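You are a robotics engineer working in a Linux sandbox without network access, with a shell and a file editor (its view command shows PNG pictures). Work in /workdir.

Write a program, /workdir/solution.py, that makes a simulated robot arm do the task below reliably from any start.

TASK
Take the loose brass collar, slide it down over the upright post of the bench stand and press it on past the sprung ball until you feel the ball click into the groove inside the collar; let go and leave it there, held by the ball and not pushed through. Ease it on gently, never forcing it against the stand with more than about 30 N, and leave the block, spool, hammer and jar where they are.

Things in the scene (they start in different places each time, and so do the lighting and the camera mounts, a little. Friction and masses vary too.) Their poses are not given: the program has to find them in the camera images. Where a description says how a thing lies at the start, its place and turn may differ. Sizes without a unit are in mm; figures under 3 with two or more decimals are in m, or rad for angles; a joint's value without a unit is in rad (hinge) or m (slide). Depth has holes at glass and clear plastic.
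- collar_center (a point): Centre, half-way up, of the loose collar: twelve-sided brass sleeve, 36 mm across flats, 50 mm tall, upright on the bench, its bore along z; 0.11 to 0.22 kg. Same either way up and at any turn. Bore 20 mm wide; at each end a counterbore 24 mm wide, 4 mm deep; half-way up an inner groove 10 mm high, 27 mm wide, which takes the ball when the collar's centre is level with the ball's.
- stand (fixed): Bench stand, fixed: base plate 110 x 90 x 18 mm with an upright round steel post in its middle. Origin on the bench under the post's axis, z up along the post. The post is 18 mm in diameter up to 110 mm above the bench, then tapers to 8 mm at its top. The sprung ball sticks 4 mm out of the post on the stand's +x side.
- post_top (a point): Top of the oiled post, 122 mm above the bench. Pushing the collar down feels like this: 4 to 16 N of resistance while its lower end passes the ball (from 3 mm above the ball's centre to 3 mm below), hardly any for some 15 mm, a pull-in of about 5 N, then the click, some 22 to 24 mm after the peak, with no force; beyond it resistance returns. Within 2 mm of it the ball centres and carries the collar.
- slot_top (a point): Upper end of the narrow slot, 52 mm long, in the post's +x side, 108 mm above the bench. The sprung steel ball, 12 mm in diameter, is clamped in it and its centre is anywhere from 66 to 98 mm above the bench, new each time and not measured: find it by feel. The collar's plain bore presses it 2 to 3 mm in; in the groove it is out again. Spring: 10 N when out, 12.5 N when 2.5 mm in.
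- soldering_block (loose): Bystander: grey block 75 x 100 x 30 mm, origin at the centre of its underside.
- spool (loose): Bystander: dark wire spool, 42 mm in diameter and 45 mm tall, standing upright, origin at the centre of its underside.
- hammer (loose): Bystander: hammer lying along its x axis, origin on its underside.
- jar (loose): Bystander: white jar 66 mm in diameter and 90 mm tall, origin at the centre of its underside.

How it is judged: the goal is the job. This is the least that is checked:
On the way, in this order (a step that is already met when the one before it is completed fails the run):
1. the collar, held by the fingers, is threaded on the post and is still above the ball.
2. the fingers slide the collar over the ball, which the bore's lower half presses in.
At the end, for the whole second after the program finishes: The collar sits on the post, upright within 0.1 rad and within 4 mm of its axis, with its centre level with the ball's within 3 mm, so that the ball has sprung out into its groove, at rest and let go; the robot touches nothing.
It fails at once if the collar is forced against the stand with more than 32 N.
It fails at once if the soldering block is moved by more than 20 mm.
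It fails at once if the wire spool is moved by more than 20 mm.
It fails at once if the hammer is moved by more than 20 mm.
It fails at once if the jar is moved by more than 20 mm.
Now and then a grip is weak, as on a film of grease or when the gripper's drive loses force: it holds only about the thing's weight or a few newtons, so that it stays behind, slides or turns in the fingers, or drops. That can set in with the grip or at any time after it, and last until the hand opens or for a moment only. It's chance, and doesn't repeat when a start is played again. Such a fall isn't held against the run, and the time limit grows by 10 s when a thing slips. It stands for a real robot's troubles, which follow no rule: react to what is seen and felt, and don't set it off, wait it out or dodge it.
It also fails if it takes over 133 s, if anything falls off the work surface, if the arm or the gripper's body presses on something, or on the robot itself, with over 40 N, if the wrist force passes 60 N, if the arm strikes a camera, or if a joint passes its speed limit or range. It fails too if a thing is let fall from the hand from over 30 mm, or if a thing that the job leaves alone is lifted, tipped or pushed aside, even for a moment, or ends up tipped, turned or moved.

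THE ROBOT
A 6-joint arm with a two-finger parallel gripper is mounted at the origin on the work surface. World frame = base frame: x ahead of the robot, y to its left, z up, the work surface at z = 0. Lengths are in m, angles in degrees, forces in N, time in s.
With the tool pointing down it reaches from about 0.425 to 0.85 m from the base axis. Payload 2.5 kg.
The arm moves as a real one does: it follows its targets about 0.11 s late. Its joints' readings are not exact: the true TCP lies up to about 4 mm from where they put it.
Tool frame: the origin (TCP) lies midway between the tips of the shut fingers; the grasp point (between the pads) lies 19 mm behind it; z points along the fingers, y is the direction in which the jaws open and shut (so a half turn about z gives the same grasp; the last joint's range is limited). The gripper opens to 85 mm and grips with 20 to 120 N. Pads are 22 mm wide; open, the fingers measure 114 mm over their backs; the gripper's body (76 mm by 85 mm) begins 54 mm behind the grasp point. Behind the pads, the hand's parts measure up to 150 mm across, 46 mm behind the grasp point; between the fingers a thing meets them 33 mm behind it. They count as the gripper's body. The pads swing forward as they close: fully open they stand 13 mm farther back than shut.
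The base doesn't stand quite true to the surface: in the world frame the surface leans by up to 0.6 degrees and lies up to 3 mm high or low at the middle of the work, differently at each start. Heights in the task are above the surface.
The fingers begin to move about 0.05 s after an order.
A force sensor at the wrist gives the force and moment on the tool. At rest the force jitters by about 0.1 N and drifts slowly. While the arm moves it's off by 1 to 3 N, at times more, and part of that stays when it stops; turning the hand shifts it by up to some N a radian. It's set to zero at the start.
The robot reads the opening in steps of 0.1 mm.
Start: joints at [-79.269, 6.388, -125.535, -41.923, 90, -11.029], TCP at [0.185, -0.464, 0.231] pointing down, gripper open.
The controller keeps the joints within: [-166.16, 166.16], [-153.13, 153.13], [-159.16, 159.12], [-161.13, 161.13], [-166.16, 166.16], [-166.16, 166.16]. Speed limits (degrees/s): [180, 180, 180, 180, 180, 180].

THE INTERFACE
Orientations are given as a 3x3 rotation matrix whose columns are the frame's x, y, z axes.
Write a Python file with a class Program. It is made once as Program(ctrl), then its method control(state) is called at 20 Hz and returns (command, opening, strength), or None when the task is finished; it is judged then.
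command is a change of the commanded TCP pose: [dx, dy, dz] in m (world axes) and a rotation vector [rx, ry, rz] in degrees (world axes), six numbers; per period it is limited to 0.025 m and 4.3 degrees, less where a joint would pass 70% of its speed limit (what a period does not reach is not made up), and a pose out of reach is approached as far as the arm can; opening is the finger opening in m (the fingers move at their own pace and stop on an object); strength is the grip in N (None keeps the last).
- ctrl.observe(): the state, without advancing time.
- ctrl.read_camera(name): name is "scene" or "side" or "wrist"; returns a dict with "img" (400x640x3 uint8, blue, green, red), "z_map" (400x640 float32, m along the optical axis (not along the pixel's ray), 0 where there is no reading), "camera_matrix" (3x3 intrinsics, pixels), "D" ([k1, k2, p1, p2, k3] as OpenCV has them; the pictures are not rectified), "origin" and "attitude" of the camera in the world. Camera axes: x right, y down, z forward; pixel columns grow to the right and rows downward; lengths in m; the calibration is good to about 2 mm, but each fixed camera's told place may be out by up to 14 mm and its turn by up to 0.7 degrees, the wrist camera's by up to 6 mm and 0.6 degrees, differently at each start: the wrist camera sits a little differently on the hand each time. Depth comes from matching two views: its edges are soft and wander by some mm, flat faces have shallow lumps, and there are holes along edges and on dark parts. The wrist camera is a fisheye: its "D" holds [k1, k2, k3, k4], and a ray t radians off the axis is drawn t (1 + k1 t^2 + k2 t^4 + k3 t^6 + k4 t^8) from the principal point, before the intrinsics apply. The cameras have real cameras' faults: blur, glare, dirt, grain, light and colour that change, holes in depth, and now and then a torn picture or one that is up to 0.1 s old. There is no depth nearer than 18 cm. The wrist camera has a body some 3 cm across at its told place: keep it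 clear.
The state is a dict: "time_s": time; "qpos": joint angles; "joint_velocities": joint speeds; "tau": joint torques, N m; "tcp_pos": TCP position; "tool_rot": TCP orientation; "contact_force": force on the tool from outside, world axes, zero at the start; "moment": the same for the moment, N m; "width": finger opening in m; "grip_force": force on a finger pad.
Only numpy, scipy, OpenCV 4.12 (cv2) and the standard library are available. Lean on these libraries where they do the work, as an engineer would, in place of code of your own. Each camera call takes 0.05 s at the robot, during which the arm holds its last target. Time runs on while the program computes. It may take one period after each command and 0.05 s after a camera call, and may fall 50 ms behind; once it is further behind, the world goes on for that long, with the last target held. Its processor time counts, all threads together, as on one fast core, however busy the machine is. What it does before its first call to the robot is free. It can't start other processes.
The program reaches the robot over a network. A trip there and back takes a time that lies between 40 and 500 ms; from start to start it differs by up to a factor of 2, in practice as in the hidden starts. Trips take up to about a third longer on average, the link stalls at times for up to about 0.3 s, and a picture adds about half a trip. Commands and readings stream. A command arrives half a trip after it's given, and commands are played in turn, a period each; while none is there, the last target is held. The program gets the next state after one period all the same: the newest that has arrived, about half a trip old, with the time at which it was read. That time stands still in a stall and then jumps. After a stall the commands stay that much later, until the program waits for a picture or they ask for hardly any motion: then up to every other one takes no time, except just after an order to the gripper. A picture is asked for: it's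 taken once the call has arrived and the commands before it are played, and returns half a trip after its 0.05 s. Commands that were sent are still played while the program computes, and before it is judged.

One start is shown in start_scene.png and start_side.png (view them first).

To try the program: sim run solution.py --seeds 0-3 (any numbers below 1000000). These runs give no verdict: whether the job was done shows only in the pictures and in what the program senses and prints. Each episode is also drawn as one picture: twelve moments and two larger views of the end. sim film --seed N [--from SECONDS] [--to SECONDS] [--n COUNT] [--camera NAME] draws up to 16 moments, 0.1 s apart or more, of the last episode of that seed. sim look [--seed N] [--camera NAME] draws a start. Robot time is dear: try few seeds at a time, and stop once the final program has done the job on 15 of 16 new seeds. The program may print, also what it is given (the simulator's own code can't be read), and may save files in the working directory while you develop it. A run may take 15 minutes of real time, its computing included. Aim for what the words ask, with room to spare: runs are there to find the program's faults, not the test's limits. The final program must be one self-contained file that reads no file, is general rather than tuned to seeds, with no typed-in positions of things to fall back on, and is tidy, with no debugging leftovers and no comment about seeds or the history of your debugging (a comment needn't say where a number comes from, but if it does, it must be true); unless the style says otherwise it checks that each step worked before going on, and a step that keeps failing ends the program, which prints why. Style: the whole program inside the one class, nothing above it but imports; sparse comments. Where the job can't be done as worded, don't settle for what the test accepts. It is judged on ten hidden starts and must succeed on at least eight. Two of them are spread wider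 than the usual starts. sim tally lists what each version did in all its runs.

View /workdir/start_scene.png

View /workdir/start_side.png

```bash
cd /workdir; ls -la; sim --help; sim run --help; sim film --help; sim look --help; nproc; python3 -c "import cv2, scipy; print(cv2.__version__, scipy.__version__)"; python3 -c "import matplotlib"
```

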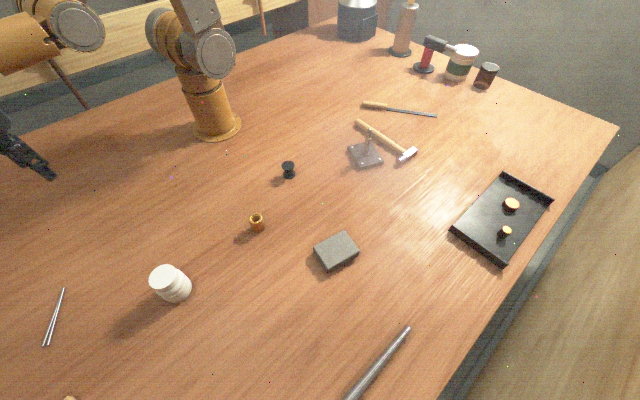

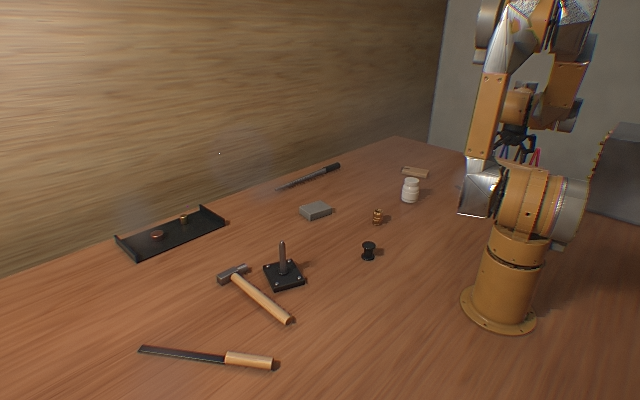

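```text
total 808
drwxr-xr-x  3 agent agent   4096 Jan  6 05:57 .
drwxr-xr-x 23 root  root    4096 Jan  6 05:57 ..
drwxr-xr-x  2 agent agent   4096 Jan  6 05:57 pics
-rw-r--r--  1 agent agent 477704 Jan  1  1970 start_scene.png
-rw-r--r--  1 agent agent 334621 Jan  1  1970 start_side.png
usage: sim [-h] {run,look,film,tally} ...

positional arguments:
  {run,look,film,tally}

options:
  -h, --help            show this help message and exit
usage: sim run [-h] [--seeds SEEDS] [--film] program

positional arguments:
  program

options:
  -h, --help     show this help message and exit
  --seeds SEEDS
  --film
usage: sim film [-h] [--seed SEED] [--from START] [--to STOP] [--n N]
                [--camera CAMERA]

options:
  -h, --help       show this help message and exit
  --seed SEED
  --from START
  --to STOP
  --n N
  --camera CAMERA
usage: sim look [-h] [--seed SEED] [--camera CAMERA]

options:
  -h, --help       show this help message and exit
  --seed SEED
  --camera CAMERA
4
4.12.0 1.16.1
Traceback (most recent call last):
  File "<string>", line 1, in <module>
    import matplotlib
ModuleNotFoundError: No module named 'matplotlib'
```

```bash
cd /workdir; sim look --seed 1 --camera wrist; sim look --seed 1 --camera scene; sim look --seed 2; sim look --seed 3; ls pics; sim tally
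```

```text
picture: /workdir/pics/look_1.png
picture: /workdir/pics/look_2.png
picture: /workdir/pics/look_3.png
picture: /workdir/pics/look_4.png
look_1.png
look_2.png
look_3.png
look_4.png
no runs yet
```

View /workdir/pics/look_1.png

View /workdir/pics/look_2.png

View /workdir/pics/look_3.png

View /workdir/pics/look_4.png

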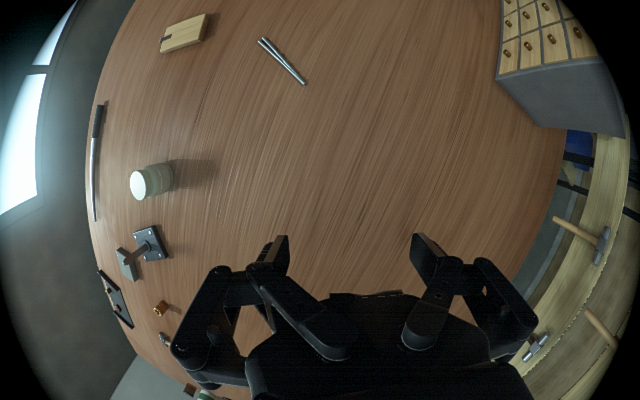

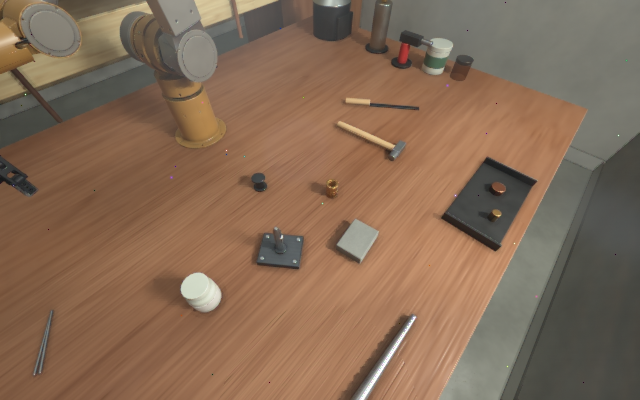

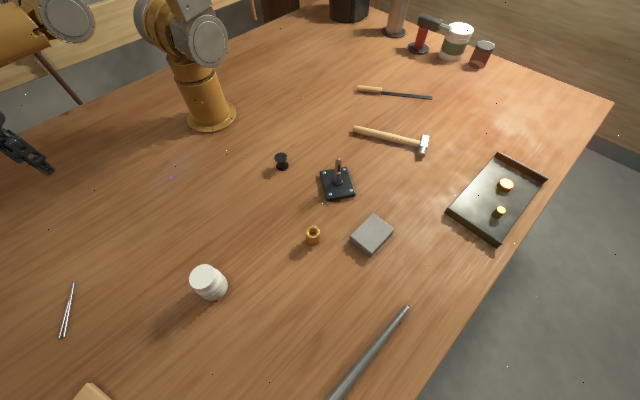

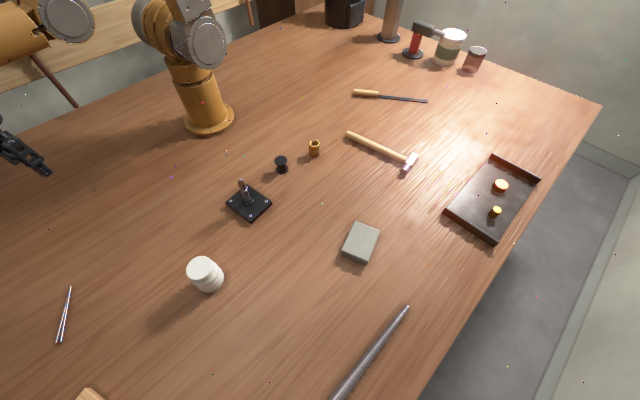

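```bash
cd /workdir; mkdir -p data; cat > probe.py <<'E'
import numpy as np, pickle, time, os
from scipy.spatial.transform import Rotation as Ro
class Program:
    def __init__(s, ctrl):
        s.c=ctrl; s.st=ctrl.observe(); s.p=np.array(s.st['tcp_pos']); s.R=np.array(s.st['tool_rot']); s.g=s.run(); s.log=[]; s.pics=[]; s.op=0.085
        print(s.st)
    def control(s, st):
        s.st=st; s.log.append((dict(st), s.p.copy()))
        return next(s.g, None)
    def move(s,p,R,v=0.25,w=60):
        p0=s.p.copy(); R0=s.R.copy(); rv=Ro.from_matrix(R@R0.T).as_rotvec(degrees=True)
        n=int(max(np.linalg.norm(p-p0)/v,np.linalg.norm(rv)/w,0.3)*1.5*20)+1
        u=np.linspace(0,1,n+1); u=u*u*(3-2*u)
        for d in np.diff(u):
            s.p=s.p+d*(p-p0); s.R=Ro.from_rotvec(rv*d,degrees=True).as_matrix()@s.R
            yield (np.r_[d*(p-p0),rv*d],s.op,None)
        for i in range(16): yield (np.zeros(6),s.op,None)
    def pic(s,n):
        t=s.st['time_s']; c=s.c.read_camera(n); o=s.c.observe(); s.pics.append((n,c,dict(o))); print(n,t,o['time_s'],o['tcp_pos'],o['qpos'],o['contact_force'])
    def run(s):
        for n in ('scene','side','wrist'):
            s.pic(n); c=s.pics[-1][1]; print({k:v for k,v in c.items() if k not in('img','z_map')})
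        c=s.pics[-1][1]; print('cam in tool',s.R.T@(c['origin']-s.p),s.R.T@c['attitude'])
        R0=s.R.copy()
        def rz(a): return Ro.from_euler('z',a,degrees=True).as_matrix()@R0
        yield from s.move(np.array([0.45,-0.25,0.25]),rz(45))
        s.pic('wrist')
        yield from s.move(np.array([0.52,0,0.25]),rz(70))
        s.pic('wrist');s.pic('scene');s.pic('side')
        yield from s.move(np.array([0.55,0,0.17]),rz(70))
        s.pic('wrist')
        s.op=0.036
        yield from s.move(np.array([0.55,0.0,0.17]),rz(160))
        s.pic('wrist')
        s.op=0.0
        yield from s.move(np.array([0.55,0.0,0.17]),rz(70))
        s.pic('wrist')
        pickle.dump((s.pics,s.log),open('data/p%d.pkl'%len(os.listdir('data')),'wb'))
E
sim run probe.py --seeds 1
```

```text
seed 1: ran (19.56 s)
  peaks (forces smoothed over 0.04 s; joint_speed as a share of its limit): {'wrist_N': 2.83, 'joint_speed': 0.32}
  printed:
    {'time_s': 0.0, 'qpos': array([ -79.27280029,    6.67591837, -125.94844962,  -41.66479044,
             89.9983333 ,  -11.02933368]), 'joint_velocities': array([-0.01105785, -0.23008359,  0.35091273, -0.34501911,  0.03777843,
            0.02889859]), 'tau': array([  0.21168118, -25.80354824,  19.86710394,  -5.79205266,
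             0.06153305,   0.0493192 ]), 'tcp_pos': array([ 0.18446324, -0.45981317,  0.22460424]), 'tool_rot': array([[ 0.37063771, -0.9287722 , -0.00314575],
           [-0.92863196, -0.37063746,  0.01644893],
           [-0.01644324, -0.00317535, -0.99985976]]), 'contact_force': array([0., 0., 0.]), 'moment': array([0.01157032, 0.0077131 , 0.00435982]), 'grip_force': 0.0, 'width': 0.085436}
    scene 0.0 0.3667 [ 0.18448674 -0.45988387  0.22471174] [ -79.27182966    6.67120903 -125.94202422  -41.66932016   89.99874932
      -11.02929124] [0.11646672 0.31752633 0.17333152]
    {'camera_matrix': array([[275.22222222,   0.        , 319.5       ],
           [  0.        , 275.22222222, 199.5       ],
           [  0.        ,   0.        ,   1.        ]]), 'D': array([-0.0033,  0.0014,  0.    ,  0.    ,  0.    ]), 'origin': array([ 0.8896412 , -0.32125025,  0.66129096]), 'attitude': array([[ 0.74267469,  0.53230041, -0.4063134 ],
           [ 0.66964558, -0.58760441,  0.45419804],
           [ 0.00301826, -0.60940736, -0.79285154]])}
    side 0.0 0.9083 [ 0.18447913 -0.45985218  0.22466524] [ -79.27208243    6.67319537 -125.94485927  -41.66736389   89.99888991
      -11.02947773] [0.08678479 0.41074637 0.01993135]
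    {'camera_matrix': array([[359.5       ,   0.        , 327.53888889],
           [  0.        , 359.11111111, 200.        ],
           [  0.        ,   0.        ,   1.        ]]), 'D': array([-5.457e-02,  6.415e-02,  2.800e-04, -1.000e-05, -2.073e-02]), 'origin': array([-0.12014455,  0.83697354,  0.63666667]), 'attitude': array([[-0.76318912, -0.27935377,  0.58266958],
           [-0.64609004,  0.34453585, -0.68107467],
           [-0.01048978, -0.89624579, -0.4434337 ]])}
    wrist 0.0 1.425 [ 0.18447918 -0.45985237  0.224668  ] [ -79.271962      6.67286045 -125.94479552  -41.66721534   89.99864233
      -11.02946155] [0.07359898 0.37247705 0.38325502]
    {'camera_matrix': array([[213.9 ,   0.  , 328.5 ],
           [  0.  , 214.26, 198.61],
           [  0.  ,   0.  ,   1.  ]]), 'D': array([-0.01846, -0.00686,  0.00147, -0.0001 ]), 'origin': array([ 0.22776042, -0.51710482,  0.36555093]), 'attitude': array([[-0.92900046, -0.35635293, -0.09985357],
           [-0.37006025,  0.89181645,  0.26022843],
           [-0.00368211,  0.27870417, -0.96036994]])}
    cam in tool [ 0.0669328  -0.01942634 -0.14200552] [[-6.12283651e-04 -9.64829885e-01 -2.62874338e-01]
     [ 9.99999679e-01 -4.54868701e-04 -6.59678460e-04]
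     [ 5.16904184e-04 -2.62874657e-01  9.64829854e-01]]
    wrist 4.2667 4.825 [ 0.45090096 -0.25455153  0.256699  ] [ -40.09231041    6.03862306 -119.74377362  -35.78236548   89.99895552
      -16.85331213] [ 1.46223069  3.10511906 -0.11157319]
    wrist 7.2417 7.7917 [ 0.52090796 -0.00453802  0.25669896] [ -11.08273164    6.51929683 -119.1872942   -35.70679899   90.00461865
      -12.84316399] [1.61465393 4.70881896 0.34948069]
    scene 7.2417 8.3333 [ 0.5209066  -0.00453317  0.2566978 ] [ -11.0821316     6.51935238 -119.18689648  -35.70580475   90.00440722
      -12.84290402] [1.71025286 4.74983535 0.40854822]
    side 7.2417 8.9 [ 0.52090802 -0.00453196  0.25669536] [ -11.08209206    6.51983423 -119.18673211  -35.70593486   90.00467851
      -12.84277942] [1.71683256 4.80770226 0.53740063]
    wrist 10.2417 10.7833 [ 0.5512122  -0.00454983  0.17696563] [ -10.46855138   20.93276519 -120.19753635  -51.16433089   90.00463727
      -12.23321224] [1.98527985 5.0101174  0.23253579]
    wrist 13.9333 14.45 [ 0.55088243 -0.00454374  0.17669427] [ -10.46833742   20.93137819 -120.24885799  -51.18661741   89.99086839
     -102.23301734] [-3.83451932  7.83399964  0.02909822]
    wrist 17.5167 18.0833 [ 0.55089177 -0.0044832   0.17669155] [ -10.46796961   20.93159104 -120.24879923  -51.18633089   90.00507909
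      -12.23339327] [1.69713796 5.07228141 0.14019829]
seed 1 drawn, picture: /workdir/pics/film_1_1.png
1 run
```

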